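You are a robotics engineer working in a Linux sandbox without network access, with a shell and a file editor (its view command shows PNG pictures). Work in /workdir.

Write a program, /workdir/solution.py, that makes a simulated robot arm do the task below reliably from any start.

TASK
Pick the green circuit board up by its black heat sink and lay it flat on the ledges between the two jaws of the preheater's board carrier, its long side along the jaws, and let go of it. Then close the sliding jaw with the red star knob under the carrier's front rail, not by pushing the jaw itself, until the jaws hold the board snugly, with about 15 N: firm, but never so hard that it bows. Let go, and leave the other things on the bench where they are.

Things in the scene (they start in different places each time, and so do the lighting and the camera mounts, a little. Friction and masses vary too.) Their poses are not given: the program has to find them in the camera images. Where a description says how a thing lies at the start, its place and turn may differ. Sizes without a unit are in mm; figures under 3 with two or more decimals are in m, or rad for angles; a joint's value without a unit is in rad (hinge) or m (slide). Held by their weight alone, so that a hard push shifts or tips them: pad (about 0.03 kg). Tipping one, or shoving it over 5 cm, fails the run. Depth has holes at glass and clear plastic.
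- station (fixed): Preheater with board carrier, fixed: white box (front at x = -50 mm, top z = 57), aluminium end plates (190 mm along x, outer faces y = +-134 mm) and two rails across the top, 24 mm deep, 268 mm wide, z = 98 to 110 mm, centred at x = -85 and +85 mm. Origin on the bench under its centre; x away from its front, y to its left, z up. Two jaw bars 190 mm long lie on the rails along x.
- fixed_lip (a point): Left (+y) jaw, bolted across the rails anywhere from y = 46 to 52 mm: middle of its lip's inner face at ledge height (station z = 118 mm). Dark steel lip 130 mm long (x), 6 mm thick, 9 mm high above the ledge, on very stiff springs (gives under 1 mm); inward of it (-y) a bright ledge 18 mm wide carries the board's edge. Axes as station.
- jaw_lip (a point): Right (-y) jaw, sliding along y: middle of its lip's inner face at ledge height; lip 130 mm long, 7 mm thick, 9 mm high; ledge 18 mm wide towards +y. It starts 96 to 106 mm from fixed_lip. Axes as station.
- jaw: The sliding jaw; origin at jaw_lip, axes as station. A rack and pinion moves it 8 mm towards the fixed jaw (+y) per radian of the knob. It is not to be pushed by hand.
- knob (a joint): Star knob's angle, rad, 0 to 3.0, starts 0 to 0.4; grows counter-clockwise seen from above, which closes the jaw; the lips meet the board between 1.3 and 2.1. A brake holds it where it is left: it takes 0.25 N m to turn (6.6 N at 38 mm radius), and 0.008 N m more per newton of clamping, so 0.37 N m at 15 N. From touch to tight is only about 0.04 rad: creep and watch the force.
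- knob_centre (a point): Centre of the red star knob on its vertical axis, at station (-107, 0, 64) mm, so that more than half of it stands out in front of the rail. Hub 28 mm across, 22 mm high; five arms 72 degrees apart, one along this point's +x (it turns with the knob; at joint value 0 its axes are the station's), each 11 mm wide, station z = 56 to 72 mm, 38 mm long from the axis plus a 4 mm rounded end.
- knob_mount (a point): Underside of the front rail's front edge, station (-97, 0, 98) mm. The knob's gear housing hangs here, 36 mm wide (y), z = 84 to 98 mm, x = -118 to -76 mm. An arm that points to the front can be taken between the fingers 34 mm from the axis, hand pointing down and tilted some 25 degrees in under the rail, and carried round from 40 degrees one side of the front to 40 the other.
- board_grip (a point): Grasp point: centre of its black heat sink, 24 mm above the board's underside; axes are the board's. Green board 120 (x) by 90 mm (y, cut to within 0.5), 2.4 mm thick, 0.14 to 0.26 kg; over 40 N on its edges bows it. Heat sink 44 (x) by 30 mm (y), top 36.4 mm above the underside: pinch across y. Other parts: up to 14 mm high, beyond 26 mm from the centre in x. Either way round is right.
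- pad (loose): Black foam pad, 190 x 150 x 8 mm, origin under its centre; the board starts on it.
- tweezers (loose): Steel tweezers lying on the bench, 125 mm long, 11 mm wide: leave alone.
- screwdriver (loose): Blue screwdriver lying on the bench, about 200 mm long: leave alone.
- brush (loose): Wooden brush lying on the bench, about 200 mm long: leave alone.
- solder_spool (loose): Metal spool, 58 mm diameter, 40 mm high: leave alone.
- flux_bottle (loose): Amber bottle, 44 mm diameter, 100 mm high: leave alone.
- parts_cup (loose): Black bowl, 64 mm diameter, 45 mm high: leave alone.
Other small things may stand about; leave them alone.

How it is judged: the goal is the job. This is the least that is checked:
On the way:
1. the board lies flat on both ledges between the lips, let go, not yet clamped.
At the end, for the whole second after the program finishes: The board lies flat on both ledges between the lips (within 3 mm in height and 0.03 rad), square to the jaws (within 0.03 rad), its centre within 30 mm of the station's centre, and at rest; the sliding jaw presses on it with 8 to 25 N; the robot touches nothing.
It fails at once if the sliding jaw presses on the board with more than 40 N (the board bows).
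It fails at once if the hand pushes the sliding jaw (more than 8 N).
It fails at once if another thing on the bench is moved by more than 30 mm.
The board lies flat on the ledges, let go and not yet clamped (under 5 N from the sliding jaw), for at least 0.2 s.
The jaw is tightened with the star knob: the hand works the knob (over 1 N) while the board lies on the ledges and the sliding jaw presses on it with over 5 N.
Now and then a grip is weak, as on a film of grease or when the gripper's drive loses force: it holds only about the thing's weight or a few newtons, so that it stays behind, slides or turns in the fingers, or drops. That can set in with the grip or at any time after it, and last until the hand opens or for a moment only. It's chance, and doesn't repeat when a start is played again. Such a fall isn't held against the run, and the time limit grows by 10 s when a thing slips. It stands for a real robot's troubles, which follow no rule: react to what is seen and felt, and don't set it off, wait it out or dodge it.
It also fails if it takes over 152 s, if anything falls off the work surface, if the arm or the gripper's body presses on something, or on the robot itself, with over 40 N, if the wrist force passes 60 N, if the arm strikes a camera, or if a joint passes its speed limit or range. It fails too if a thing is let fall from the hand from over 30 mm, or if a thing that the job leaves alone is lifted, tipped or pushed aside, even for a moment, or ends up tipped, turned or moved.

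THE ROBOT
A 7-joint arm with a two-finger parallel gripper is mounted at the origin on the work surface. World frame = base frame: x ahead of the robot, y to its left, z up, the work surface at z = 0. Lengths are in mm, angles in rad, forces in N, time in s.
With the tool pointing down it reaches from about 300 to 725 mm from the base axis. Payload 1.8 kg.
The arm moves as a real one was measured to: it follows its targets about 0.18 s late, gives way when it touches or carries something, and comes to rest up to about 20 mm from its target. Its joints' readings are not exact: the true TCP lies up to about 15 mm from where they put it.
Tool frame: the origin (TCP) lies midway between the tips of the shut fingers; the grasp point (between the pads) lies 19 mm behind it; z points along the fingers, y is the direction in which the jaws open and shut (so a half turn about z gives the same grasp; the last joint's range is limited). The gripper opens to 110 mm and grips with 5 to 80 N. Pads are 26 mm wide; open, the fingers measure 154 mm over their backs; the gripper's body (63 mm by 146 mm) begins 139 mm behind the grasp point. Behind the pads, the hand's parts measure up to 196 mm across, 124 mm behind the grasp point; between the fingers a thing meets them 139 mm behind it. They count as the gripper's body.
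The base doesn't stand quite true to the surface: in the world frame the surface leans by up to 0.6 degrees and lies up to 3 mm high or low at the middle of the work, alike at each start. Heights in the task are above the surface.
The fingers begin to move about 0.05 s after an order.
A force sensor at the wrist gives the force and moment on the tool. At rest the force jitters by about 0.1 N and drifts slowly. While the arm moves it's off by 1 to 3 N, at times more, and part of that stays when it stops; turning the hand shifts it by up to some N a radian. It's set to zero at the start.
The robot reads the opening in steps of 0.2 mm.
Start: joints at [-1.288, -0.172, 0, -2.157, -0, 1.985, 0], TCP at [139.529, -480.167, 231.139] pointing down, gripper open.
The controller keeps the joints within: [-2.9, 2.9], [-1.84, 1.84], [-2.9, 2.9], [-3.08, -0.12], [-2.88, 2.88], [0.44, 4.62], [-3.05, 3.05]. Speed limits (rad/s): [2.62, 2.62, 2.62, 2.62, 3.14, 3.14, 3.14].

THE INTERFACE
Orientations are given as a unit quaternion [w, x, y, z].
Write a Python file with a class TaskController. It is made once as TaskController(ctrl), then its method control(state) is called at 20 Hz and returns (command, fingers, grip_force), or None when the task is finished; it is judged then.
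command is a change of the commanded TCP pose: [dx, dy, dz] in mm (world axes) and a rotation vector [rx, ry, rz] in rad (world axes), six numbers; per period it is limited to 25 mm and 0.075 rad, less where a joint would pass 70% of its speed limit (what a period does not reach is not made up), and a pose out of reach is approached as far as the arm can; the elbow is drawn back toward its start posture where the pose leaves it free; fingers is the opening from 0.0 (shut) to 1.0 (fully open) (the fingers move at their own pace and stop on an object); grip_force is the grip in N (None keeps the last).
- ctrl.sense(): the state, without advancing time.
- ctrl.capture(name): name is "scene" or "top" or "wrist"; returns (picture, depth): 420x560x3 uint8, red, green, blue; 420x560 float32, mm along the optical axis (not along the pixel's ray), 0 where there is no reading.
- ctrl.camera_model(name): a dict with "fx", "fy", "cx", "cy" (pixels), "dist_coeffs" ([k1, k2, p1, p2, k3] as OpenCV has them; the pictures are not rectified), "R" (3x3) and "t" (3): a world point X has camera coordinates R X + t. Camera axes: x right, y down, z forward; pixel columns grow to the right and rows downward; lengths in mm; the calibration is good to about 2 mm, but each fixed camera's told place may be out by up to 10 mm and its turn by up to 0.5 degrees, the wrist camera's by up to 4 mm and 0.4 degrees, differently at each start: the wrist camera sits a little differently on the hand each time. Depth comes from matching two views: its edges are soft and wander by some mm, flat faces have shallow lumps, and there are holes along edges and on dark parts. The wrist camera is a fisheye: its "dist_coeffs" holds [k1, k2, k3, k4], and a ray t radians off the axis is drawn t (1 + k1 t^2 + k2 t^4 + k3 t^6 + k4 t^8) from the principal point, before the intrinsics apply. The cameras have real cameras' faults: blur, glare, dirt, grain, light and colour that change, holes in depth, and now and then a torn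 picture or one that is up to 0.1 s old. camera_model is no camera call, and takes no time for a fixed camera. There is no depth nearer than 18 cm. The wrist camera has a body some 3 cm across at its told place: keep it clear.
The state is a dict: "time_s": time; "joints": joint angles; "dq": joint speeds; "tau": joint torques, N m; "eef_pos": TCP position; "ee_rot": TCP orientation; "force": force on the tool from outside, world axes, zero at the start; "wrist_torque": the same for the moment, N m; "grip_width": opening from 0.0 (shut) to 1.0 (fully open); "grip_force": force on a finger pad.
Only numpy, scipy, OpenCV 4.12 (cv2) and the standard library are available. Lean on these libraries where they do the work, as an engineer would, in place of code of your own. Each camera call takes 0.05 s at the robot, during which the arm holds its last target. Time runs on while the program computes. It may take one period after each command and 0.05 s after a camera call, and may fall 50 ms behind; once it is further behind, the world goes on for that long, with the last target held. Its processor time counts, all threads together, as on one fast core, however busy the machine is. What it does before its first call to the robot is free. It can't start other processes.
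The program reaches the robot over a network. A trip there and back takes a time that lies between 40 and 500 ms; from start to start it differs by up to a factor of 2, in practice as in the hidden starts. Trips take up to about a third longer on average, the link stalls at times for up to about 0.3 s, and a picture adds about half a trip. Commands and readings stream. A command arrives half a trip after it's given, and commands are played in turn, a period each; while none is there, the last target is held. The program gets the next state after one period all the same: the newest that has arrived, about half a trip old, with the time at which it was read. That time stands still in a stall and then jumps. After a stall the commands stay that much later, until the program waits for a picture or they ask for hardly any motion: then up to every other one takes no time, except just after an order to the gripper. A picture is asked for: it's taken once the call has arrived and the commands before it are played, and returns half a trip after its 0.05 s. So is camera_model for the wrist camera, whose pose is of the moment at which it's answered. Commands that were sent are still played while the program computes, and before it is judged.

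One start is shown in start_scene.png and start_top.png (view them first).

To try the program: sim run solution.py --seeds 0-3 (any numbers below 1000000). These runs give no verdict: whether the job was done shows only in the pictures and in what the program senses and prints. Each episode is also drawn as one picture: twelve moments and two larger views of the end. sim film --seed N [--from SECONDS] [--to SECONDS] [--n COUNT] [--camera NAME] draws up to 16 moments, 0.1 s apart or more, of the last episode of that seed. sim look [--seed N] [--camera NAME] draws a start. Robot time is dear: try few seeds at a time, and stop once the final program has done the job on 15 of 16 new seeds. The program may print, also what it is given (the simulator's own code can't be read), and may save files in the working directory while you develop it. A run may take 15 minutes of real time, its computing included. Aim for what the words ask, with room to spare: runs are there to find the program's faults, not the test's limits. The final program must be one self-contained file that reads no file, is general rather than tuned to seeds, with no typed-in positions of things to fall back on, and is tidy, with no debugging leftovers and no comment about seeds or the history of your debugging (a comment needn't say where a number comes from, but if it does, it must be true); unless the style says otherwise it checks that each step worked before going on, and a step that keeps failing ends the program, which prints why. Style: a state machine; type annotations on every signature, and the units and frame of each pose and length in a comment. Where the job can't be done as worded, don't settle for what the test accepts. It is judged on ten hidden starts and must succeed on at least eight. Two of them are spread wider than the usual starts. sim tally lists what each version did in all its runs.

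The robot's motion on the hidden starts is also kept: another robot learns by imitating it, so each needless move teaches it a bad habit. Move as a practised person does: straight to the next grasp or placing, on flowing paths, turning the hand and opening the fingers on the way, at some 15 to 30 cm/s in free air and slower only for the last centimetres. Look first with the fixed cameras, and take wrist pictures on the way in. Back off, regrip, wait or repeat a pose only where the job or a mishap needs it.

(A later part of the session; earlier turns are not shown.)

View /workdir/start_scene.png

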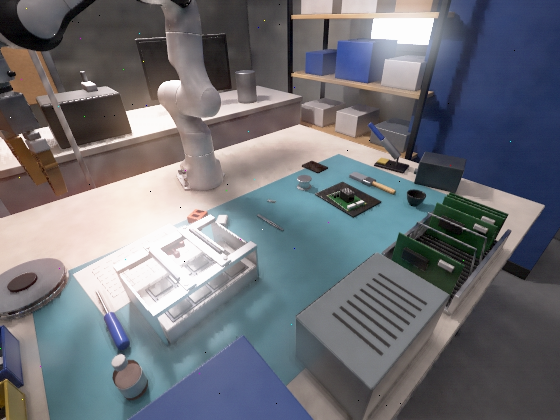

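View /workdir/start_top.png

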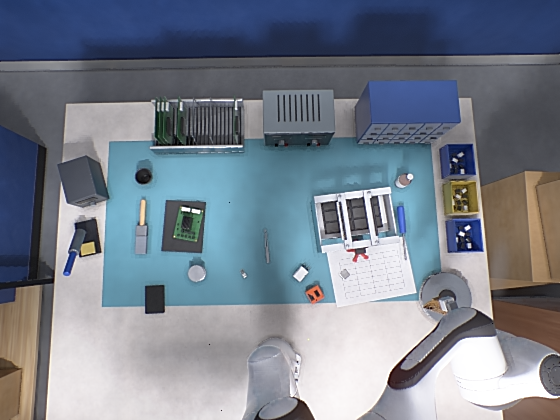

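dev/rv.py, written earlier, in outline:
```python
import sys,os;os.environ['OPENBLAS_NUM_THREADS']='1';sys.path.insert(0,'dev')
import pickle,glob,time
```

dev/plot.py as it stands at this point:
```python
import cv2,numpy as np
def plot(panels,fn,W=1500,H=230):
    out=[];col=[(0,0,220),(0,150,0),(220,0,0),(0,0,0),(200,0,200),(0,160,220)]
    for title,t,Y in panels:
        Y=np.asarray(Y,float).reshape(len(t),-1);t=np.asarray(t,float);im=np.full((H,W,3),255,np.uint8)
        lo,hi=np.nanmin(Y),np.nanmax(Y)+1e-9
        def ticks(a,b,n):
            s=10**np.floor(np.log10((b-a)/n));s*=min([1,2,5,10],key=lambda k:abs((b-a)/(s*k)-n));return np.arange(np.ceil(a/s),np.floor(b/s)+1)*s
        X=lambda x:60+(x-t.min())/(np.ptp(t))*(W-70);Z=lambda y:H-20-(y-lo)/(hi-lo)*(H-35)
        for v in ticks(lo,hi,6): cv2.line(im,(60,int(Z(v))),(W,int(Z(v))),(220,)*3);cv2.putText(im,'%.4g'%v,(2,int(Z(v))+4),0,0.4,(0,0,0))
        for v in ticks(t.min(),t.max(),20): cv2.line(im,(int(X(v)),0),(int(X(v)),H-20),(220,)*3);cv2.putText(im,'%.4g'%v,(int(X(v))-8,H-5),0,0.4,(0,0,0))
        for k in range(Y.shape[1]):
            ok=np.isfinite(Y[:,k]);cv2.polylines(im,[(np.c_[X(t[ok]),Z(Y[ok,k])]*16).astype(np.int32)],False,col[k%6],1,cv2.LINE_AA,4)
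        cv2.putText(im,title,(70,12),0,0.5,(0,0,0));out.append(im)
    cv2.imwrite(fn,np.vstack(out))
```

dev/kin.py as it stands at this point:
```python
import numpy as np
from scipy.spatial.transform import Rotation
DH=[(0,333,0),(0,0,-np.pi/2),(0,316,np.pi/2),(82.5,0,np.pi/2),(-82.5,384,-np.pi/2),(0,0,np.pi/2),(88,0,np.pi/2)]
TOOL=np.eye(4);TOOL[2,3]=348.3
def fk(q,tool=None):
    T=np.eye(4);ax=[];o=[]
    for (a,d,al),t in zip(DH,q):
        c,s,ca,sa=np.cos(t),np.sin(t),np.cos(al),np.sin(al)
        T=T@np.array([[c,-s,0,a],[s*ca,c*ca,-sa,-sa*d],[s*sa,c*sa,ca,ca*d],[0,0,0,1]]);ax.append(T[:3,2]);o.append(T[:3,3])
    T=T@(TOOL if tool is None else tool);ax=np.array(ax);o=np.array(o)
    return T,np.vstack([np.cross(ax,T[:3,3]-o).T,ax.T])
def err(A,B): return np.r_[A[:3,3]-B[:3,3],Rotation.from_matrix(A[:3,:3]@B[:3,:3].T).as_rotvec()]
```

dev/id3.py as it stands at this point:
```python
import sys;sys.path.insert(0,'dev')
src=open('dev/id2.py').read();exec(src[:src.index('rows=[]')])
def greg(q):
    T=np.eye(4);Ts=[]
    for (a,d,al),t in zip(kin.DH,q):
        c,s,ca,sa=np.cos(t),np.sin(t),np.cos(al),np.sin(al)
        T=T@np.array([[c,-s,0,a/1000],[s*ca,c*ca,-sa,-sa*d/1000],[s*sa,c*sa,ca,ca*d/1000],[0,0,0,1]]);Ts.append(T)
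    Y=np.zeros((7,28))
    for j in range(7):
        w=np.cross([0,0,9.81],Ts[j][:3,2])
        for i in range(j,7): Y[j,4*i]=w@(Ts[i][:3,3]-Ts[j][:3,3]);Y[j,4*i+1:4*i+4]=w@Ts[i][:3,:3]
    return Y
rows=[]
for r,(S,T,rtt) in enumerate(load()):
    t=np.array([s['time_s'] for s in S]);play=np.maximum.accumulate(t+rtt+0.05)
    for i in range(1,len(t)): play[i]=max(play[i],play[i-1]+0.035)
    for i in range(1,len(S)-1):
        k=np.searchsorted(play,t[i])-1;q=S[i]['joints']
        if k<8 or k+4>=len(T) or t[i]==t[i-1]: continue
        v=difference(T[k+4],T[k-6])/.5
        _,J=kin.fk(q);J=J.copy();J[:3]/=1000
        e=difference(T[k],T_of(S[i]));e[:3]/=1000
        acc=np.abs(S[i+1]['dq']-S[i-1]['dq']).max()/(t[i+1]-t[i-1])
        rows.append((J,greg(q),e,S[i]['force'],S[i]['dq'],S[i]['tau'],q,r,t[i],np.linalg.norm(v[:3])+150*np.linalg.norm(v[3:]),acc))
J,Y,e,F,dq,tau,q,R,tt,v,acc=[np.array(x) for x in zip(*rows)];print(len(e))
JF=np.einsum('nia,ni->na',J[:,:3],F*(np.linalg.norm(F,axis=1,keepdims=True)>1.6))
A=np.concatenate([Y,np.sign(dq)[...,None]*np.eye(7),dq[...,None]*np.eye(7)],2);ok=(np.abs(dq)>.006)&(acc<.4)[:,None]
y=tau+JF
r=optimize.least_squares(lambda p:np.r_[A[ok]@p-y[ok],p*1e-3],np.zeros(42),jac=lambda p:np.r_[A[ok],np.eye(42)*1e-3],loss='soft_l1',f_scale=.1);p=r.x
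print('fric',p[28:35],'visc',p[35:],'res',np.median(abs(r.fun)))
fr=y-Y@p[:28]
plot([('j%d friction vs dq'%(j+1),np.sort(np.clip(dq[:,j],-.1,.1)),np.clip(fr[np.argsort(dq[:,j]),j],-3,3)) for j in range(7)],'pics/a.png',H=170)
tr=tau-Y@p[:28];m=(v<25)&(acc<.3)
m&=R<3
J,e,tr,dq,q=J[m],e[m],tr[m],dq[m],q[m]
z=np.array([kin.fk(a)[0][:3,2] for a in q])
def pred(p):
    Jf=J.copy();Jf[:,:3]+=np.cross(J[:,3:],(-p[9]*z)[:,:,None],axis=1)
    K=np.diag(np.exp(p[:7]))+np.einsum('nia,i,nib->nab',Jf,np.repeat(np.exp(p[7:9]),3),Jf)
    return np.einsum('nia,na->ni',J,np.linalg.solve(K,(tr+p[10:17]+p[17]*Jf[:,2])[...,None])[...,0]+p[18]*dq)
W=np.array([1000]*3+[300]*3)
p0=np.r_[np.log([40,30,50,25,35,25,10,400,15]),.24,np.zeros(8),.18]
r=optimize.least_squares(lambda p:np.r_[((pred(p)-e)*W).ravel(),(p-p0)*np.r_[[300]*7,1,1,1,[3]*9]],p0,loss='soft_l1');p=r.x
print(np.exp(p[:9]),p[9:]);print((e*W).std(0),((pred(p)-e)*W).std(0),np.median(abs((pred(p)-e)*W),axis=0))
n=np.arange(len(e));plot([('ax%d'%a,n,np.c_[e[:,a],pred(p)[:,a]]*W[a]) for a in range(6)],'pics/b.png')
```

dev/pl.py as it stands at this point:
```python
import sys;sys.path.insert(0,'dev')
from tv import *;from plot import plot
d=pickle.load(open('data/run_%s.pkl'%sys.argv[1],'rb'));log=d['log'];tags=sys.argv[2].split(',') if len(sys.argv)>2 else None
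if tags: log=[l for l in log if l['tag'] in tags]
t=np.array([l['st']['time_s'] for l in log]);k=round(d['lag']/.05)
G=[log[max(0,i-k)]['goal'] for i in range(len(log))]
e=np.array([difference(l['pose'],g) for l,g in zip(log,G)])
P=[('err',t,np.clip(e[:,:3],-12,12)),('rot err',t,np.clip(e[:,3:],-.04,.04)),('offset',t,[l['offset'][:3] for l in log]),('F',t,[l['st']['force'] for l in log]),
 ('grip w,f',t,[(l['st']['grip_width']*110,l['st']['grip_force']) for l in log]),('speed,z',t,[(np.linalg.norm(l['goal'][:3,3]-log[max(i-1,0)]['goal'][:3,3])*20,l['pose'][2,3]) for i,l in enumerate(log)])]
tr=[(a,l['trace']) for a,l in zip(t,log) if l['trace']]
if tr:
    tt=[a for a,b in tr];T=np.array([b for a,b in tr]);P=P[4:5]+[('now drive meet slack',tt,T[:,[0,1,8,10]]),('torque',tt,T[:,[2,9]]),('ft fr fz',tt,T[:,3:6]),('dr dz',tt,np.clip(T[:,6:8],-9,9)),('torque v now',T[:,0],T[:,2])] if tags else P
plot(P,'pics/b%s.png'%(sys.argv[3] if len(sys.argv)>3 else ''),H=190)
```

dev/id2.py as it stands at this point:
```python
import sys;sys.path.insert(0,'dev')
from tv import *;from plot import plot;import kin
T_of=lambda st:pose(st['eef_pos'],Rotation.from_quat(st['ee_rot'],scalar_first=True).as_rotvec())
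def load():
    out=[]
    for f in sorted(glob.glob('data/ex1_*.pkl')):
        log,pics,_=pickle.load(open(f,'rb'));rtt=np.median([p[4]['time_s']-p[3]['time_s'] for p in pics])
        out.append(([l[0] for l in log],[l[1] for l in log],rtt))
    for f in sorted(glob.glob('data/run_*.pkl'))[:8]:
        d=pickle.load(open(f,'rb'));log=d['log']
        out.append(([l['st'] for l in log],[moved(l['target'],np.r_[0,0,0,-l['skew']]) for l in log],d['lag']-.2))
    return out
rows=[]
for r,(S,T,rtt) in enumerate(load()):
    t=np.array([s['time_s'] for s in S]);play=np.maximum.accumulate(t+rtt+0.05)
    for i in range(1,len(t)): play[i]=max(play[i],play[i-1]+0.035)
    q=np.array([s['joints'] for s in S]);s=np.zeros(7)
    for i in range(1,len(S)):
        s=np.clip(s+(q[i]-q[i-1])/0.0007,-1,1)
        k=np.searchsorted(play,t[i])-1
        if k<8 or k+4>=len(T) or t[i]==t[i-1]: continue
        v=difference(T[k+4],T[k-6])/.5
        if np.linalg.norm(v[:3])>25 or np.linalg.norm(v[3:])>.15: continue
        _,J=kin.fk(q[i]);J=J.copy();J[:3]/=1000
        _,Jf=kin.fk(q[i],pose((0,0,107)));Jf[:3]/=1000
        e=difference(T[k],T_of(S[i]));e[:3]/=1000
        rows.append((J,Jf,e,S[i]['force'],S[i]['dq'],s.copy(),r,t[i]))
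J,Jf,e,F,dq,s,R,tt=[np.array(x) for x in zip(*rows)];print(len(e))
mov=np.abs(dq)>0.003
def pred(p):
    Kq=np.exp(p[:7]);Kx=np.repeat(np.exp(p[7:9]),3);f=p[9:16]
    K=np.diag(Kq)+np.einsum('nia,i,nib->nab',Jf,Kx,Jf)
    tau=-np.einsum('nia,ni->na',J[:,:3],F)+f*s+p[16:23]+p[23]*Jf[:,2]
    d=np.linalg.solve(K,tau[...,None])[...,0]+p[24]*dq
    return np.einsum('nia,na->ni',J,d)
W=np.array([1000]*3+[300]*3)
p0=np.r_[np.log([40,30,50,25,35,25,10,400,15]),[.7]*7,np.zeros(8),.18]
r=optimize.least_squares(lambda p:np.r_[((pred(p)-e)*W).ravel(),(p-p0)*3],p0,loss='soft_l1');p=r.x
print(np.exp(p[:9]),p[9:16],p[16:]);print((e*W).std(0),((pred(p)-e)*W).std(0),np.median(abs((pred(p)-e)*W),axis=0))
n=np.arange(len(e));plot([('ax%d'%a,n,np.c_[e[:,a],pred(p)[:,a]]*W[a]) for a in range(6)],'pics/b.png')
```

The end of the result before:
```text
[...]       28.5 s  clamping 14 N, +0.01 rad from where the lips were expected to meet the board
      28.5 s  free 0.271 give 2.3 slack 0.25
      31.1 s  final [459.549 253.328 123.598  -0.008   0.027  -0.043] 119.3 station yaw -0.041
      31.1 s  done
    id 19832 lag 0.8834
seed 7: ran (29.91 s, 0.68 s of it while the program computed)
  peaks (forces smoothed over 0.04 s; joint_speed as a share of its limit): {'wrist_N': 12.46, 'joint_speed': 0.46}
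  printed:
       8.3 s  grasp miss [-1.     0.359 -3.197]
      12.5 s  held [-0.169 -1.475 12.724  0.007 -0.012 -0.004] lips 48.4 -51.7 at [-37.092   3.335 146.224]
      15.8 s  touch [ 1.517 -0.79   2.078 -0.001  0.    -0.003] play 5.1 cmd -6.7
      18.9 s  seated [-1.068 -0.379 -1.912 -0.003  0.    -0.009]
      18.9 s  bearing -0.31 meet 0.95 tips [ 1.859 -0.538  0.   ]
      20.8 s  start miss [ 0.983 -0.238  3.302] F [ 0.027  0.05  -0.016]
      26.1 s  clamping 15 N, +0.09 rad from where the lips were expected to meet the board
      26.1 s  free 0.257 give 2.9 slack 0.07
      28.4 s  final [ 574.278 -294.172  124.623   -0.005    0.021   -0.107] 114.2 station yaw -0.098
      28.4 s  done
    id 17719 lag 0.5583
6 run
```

```bash
cd /workdir; python3 dev/rv.py 19063 20429 | tail -42; python3 -c "
import cv2,numpy as np
a=cv2.imread('pics/a.png');h=a.shape[0]//2
cv2.imwrite('pics/a.png',np.vstack([a[:h,:1800],a[:h,2400:4200],a[h:,:1800]]))"; python3 dev/pl.py 19063 SEAT,RELEASE,CARRY,GRASP
```

View /workdir/pics/a.png

View /workdir/pics/b.png

```text
   st [ 631.787 -256.343    6.247   -0.002   -0.006   -0.081] [ 50.116 -53.054] [35 36  0] 0.51 
   board [ -4.942   5.253 115.643  -0.017   0.151  -0.017] [10 10 10  5] [1.633 5.018]
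bscore 0.16
19063 CARRY skew [0.04  0.008 0.   ] v 0.001 
   st [ 629.377 -260.756    5.601   -0.      -0.001   -0.088] [ 50.535 -52.861] [20 36  8] 0.40 
   board [ 7.042  0.658 11.223  0.006  0.016 -0.007] [10  5  0  5] [3.284 2.25 ]
bscore 0.28
19063 GO_TO_KNOB skew [0.029 0.009 0.   ] v 0.001 
   st [ 631.799 -256.35     6.458   -0.001   -0.006   -0.08 ] [ 50.535 -52.861] [36 36  0] 0.51 
   board [ -1.027  -2.855 116.37   -0.005   0.027  -0.003] [ 0 10 10 10] [3.291 2.514]
bscore 0.30
19063 CHECK skew [0.031 0.008 0.   ] v 0.002 
   st [ 628.783 -252.411    5.361    0.001   -0.001   -0.077] [ 50.535 -52.861] [25 36  0] 0.54 
   board [ -6.68    5.913 117.017  -0.009   0.109  -0.011] [ 7  7 10 10] [1.304 3.957]
bscore 0.29
19063 CHECK skew [0.031 0.009 0.   ] v 0.002 
   st [ 629.353 -251.621    5.671   -0.001    0.001   -0.077] [ 50.535 -52.861] [25 36  0] 0.54 
   board [ -6.516   5.757 117.091  -0.018   0.106  -0.016] [ 7  8 10 10] [1.578 3.855]
bscore 0.29
19063 CHECK skew [0.031 0.009 0.   ] v 0.003 
   st [ 629.408 -252.171    5.529   -0.001   -0.      -0.077] [ 50.535 -52.861] [25 36  0] 0.54 
   board [ -3.998   5.685 119.506  -0.008   0.015  -0.013] [ 5 10 10  9] [0.462 2.702]
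bscore 0.12
20429 CARRY skew [0.029 0.03  0.   ] v 0.02 
   st [560.303 288.355   0.357   0.      0.     -0.164] [ 49.566 -52.098] [20 36  8] 0.43 
   board [-0.26   0.414 16.54   0.007  0.008 -0.   ] [10  4  0  4] [0.192 1.323]
bscore 0.27
20429 GO_TO_KNOB skew [0.01  0.024 0.   ] v 0.005 
   st [559.339 296.926   0.707   0.002  -0.001  -0.156] [ 49.566 -52.098] [36 36  0] 0.50 
   board [  1.262   1.633 115.666   0.      0.005   0.   ] [ 2 10 10 10] [2.279 1.888]
bscore 0.30
20429 CHECK skew [0.012 0.027 0.   ] v 0.002 
   st [559.088 293.007  -0.524   0.001  -0.001  -0.156] [ 49.566 -52.098] [29 36  0] 0.53 
   board [  5.331   0.858 108.055   0.009   0.026  -0.001] [ 0 10 10  8] [9.877 1.784]
bscore 0.30
20429 CHECK skew [0.01  0.029 0.   ] v 0.001 
   st [560.012 294.208   0.793   0.001  -0.001  -0.154] [ 49.566 -52.098] [29 36  0] 0.52 
   board [  5.849   0.89  108.988   0.008   0.006  -0.004] [ 7 10 10 10] [9.272 1.676]
bscore 0.30
20429 CHECK skew [0.01  0.029 0.   ] v 0.001 
   st [560.074 294.259   0.848   0.001  -0.001  -0.154] [ 49.566 -52.098] [29 36  0] 0.51 
   board [  5.83    0.943 109.015   0.007   0.006  -0.003] [ 7 10 10 10] [9.183 1.595]
```

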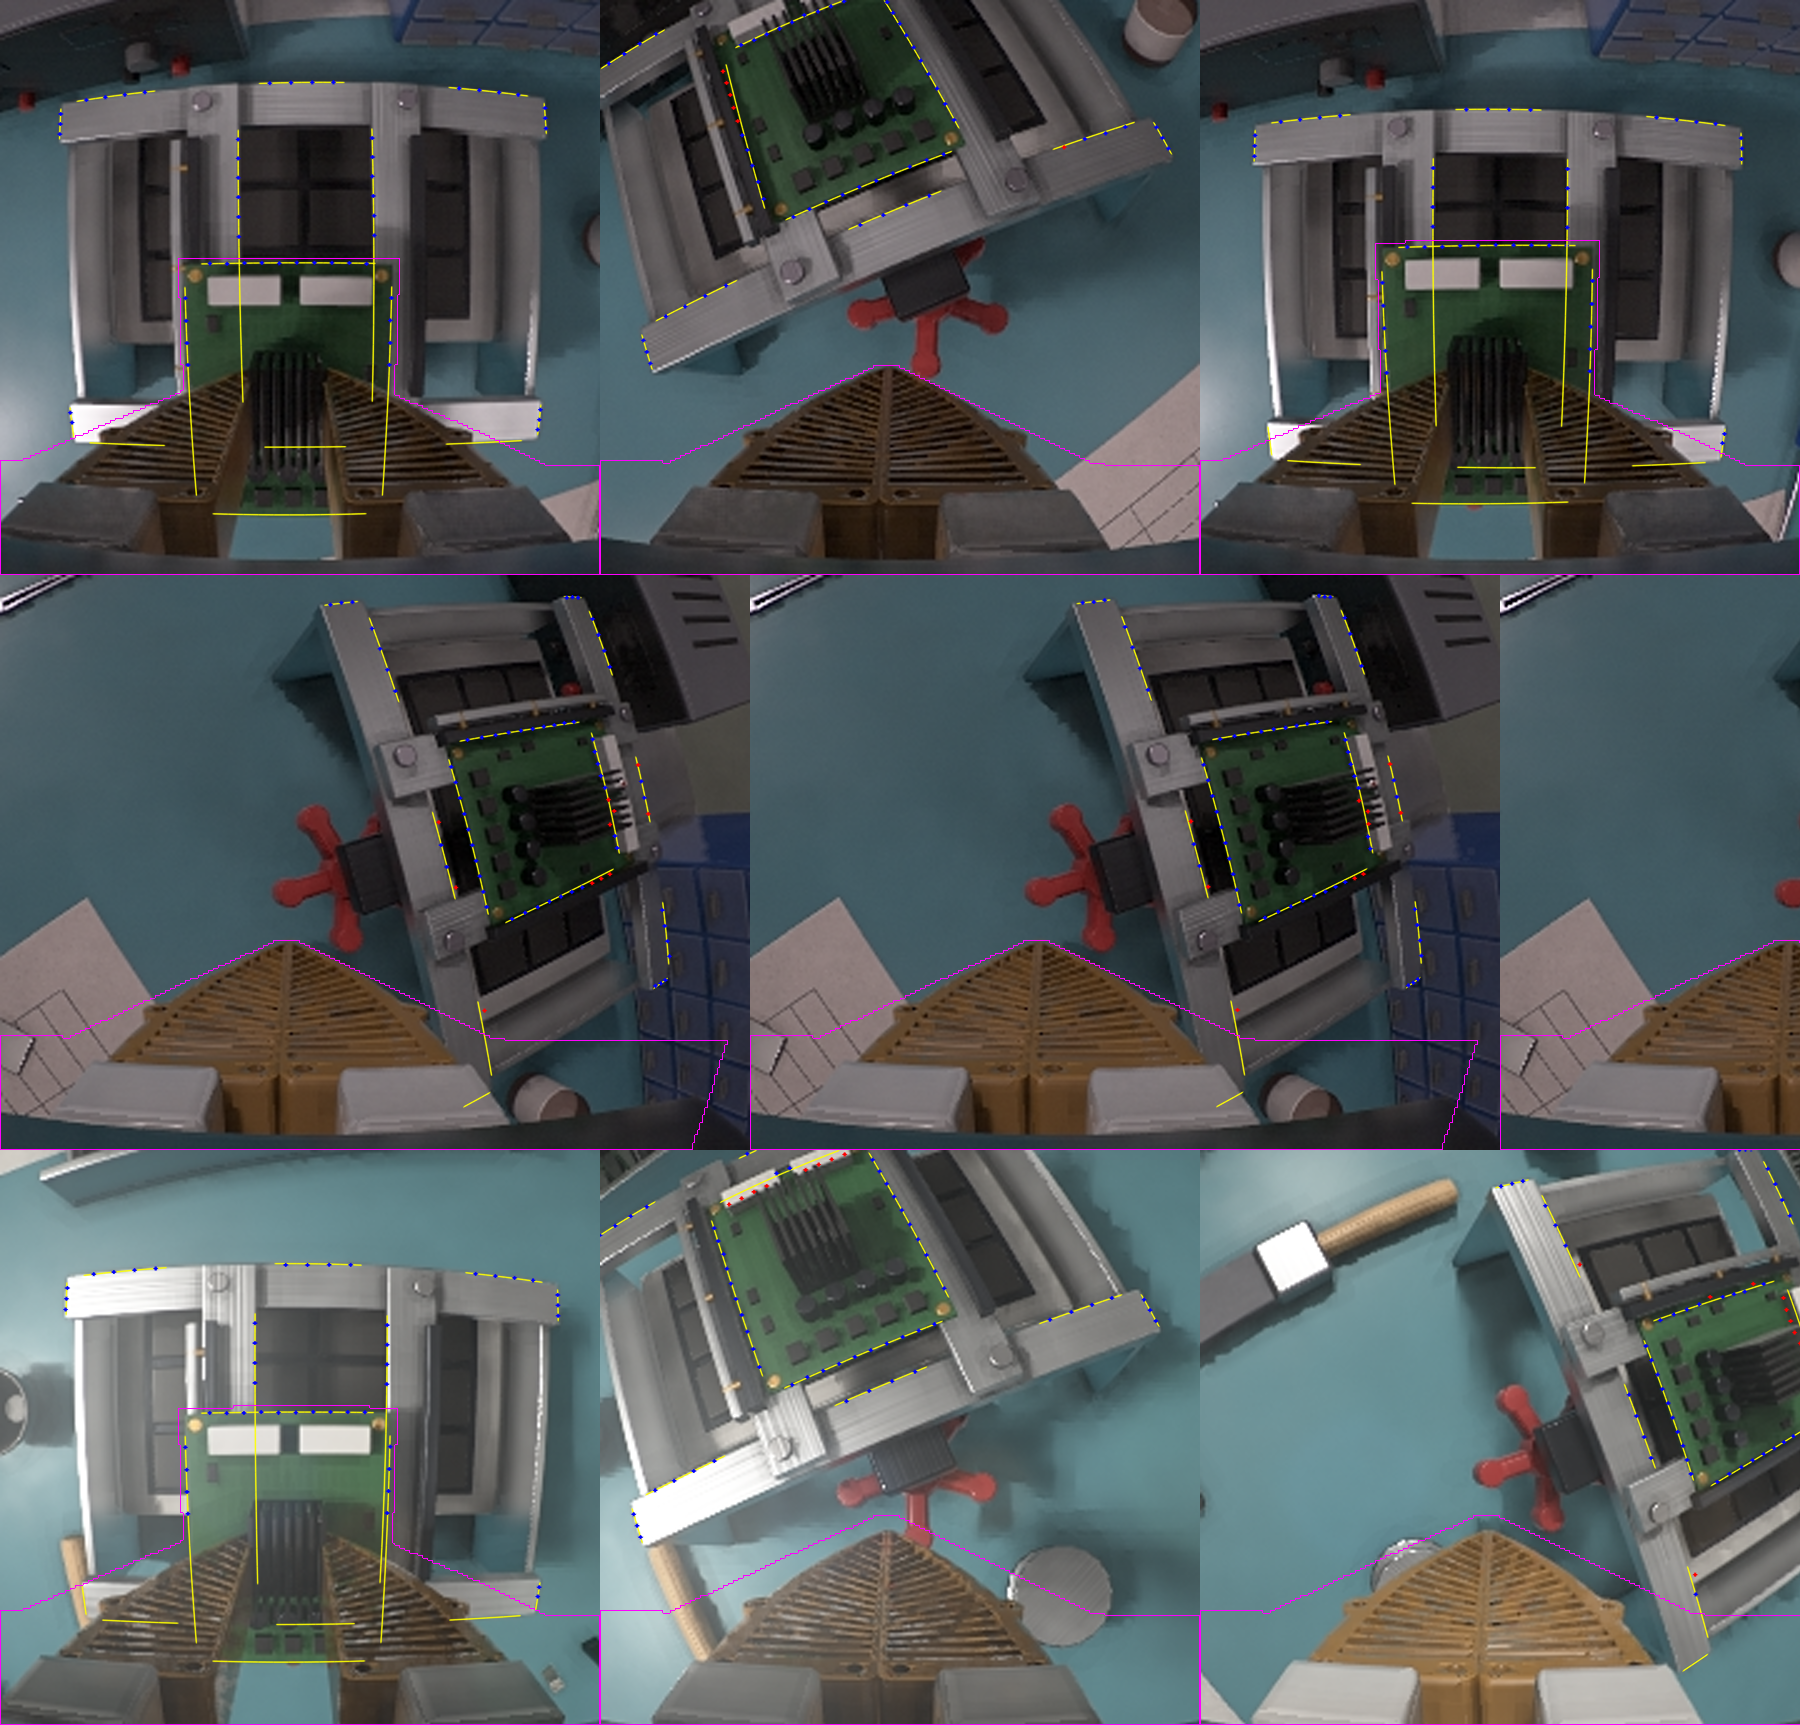

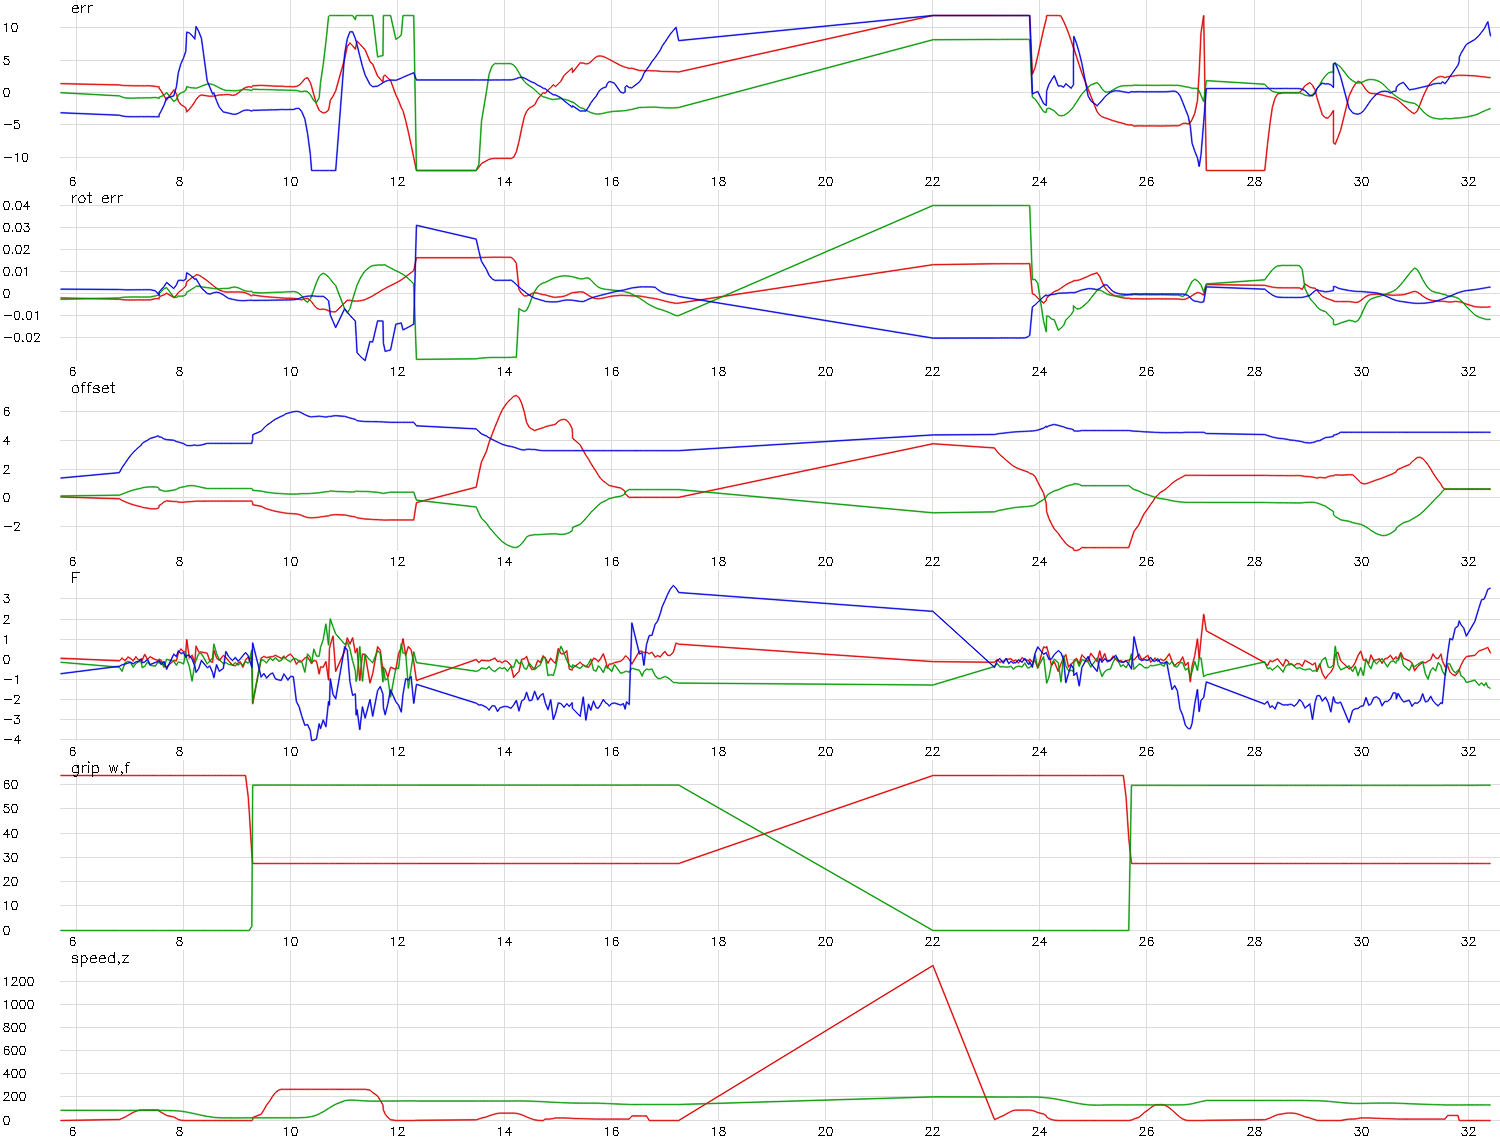

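```bash
cd /workdir; cat > dev/id5.py <<'E'
import sys;sys.path.insert(0,'dev')
src=open('dev/id3.py').read();exec(src[:src.index("fr=y-Y")].replace("src=open('dev/id2.py').read();exec(src[:src.index('rows=[]')])","s2=open('dev/id2.py').read();exec(s2[:s2.index('rows=[]')])"))
np.save('data/grav.npy',p[:28])
exec(src[src.index("tr=tau-Y"):].replace("m&=R<3",""))
E
python3 dev/id5.py; cat > dev/pf.py <<'E'
import sys;sys.path.insert(0,'dev')
from rv import *;from plot import plot;import kin
src=open('dev/id3.py').read();exec(src[src.index('def greg'):src.index('rows=[]')]);g=np.load('data/grav.npy')
d=pickle.load(open('data/run_%s.pkl'%sys.argv[1],'rb'));t0,t1=map(float,sys.argv[2:4])
log=[l for l in d['log'] if t0<l['st']['time_s']<t1];t=np.array([l['st']['time_s'] for l in log])
fr=[];ff=[];pos=[]
for l in log:
    st=l['st'];J=jacobian(st['joints']);fr.append((st['tau']-greg(st['joints'])@g+J[:3].T@st['force'])/JOINT_FRICTION)
    pos.append(np.r_[(l['pose']-log[-1]['pose'])[:3,3],(l['goal']-log[-1]['pose'])[:3,3],(l['target']-log[-1]['pose'])[:3,3]])
fr=np.clip(fr,-1.5,1.5);pos=np.array(pos);dq=np.clip([l['st']['dq']/.03 for l in log],-1.4,1.4)
plot([('j%d fric, dq'%(j+1),t,np.c_[fr[:,j],dq[:,j]]) for j in range(7)]+[('pose goal target '+'xyz'[a],t,np.clip(pos[:,a::3],-70,70)) for a in range(3)],'pics/b.png',H=170)
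E
python3 dev/pf.py 19063 11.5 17.2
```

View /workdir/pics/b.png

```text
5250
fric [0.803 1.216 0.292 0.967 0.851 0.594 0.502] visc [ 0.3    0.031  3.298  0.343 -0.072 -0.264  0.017] res 0.09036744221847443
[ 39.175  30.024  50.06   25.045  35.139  24.936  10.005 344.927  14.272] [ 0.225  0.942  0.632 -0.548 -0.843 -0.589 -0.17   0.176  3.169  0.209]
[9.697 6.611 3.542 6.186 4.845 4.722] [1.129 1.503 0.893 3.412 3.061 1.184] [0.79  1.06  0.404 2.796 2.426 0.53 ]
Traceback (most recent call last):
  File "/workdir/dev/pf.py", line 8, in <module>
    st=l['st'];J=jacobian(st['joints']);fr.append((st['tau']-greg(st['joints'])@g+J[:3].T@st['force'])/JOINT_FRICTION)
                                                             ^^^^
NameError: name 'greg' is not defined
```

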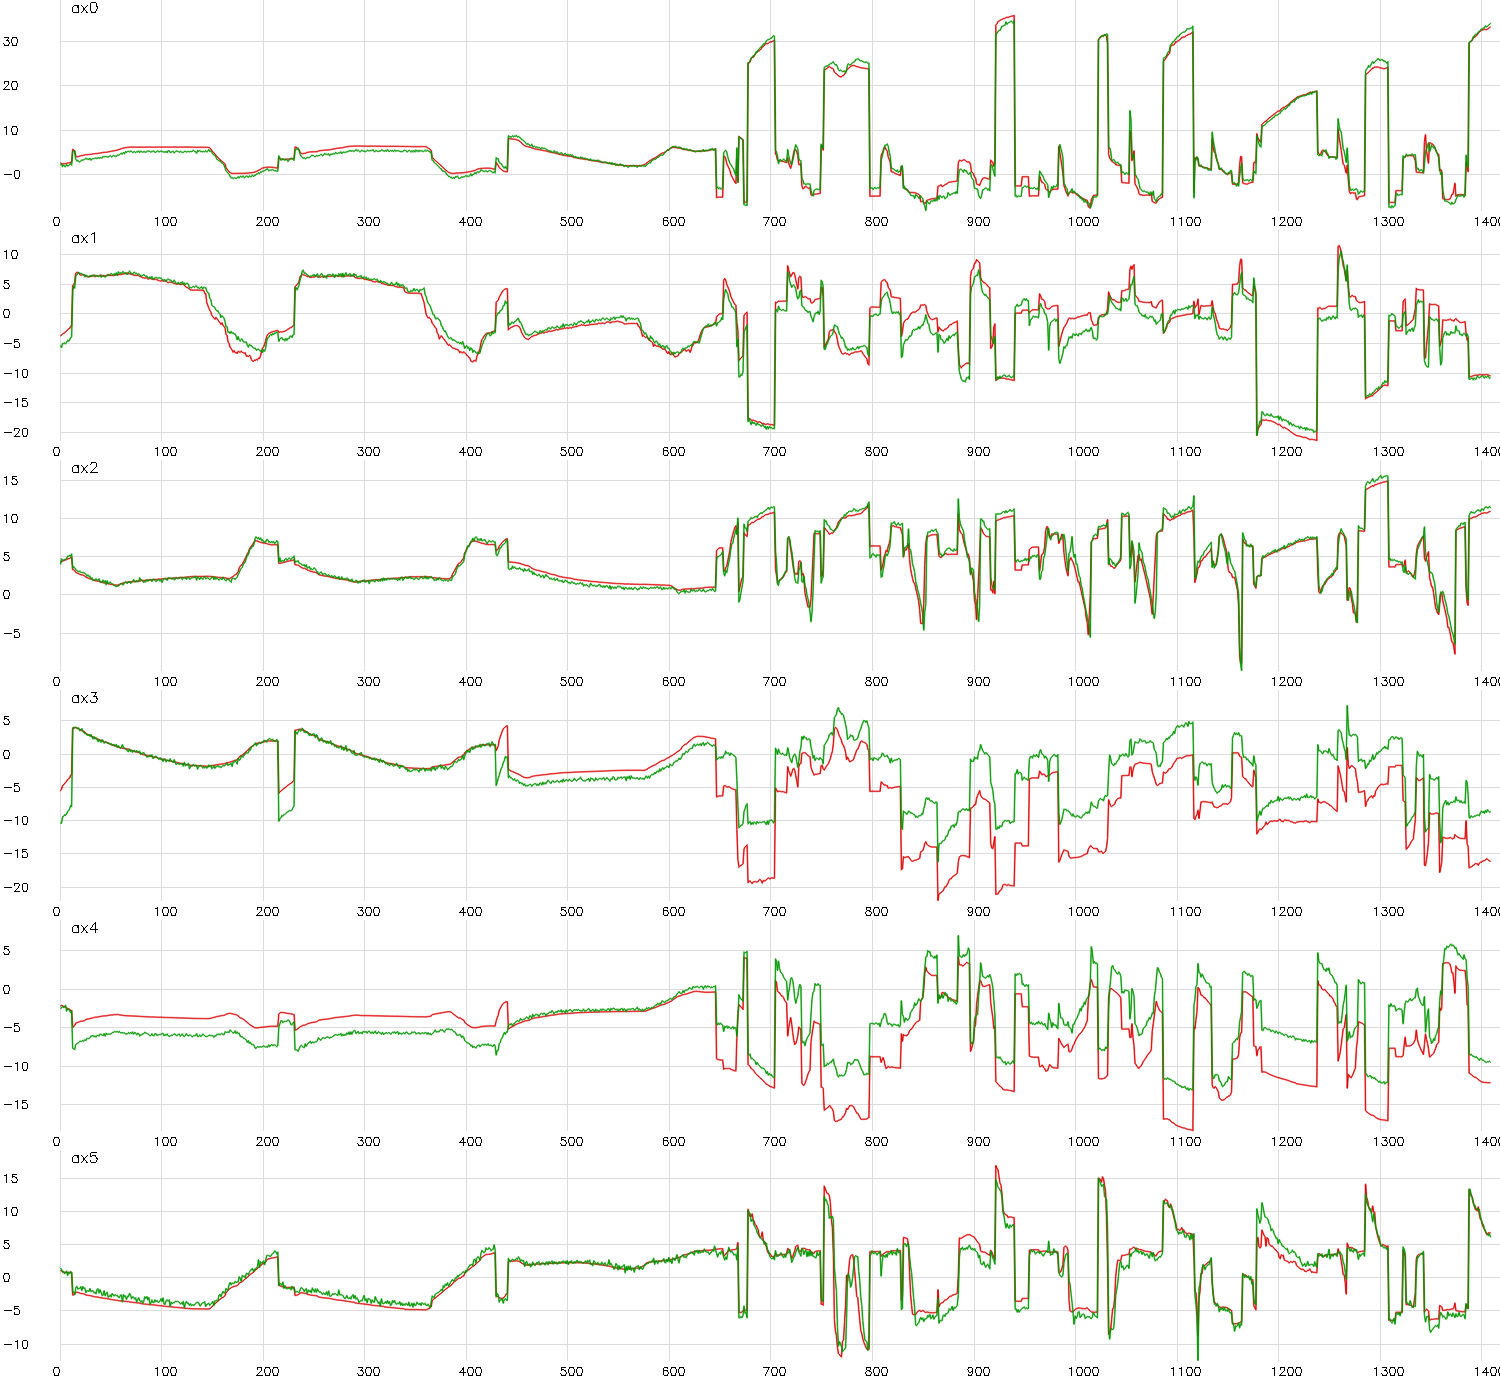

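```bash
cd /workdir; sed -i "s/\[moved(l\['target'\],np.r_\[0,0,0,-l\['skew'\]\]) for l in log\]/[l['target'] for l in log]/" dev/id2.py; sed -i "s/src.index('rows=\[\]')/src.rindex('rows=[]')/" dev/pf.py; python3 dev/id5.py; python3 dev/pf.py 19063 11.5 17.2
```

View /workdir/pics/b.png

```text
5250
fric [0.803 1.216 0.292 0.967 0.851 0.594 0.502] visc [ 0.3    0.031  3.298  0.343 -0.072 -0.264  0.017] res 0.09036744221847443
[ 40.054  29.933  49.878  25.012  35.124  26.592   9.965 390.554  15.078] [ 0.248 -0.     0.693 -0.05  -0.579  0.073 -0.351  0.017  3.201  0.187]
[9.628 6.546 3.599 4.022 3.897 4.685] [0.879 0.777 0.831 0.882 0.662 1.048] [0.469 0.547 0.274 0.435 0.188 0.335]
```

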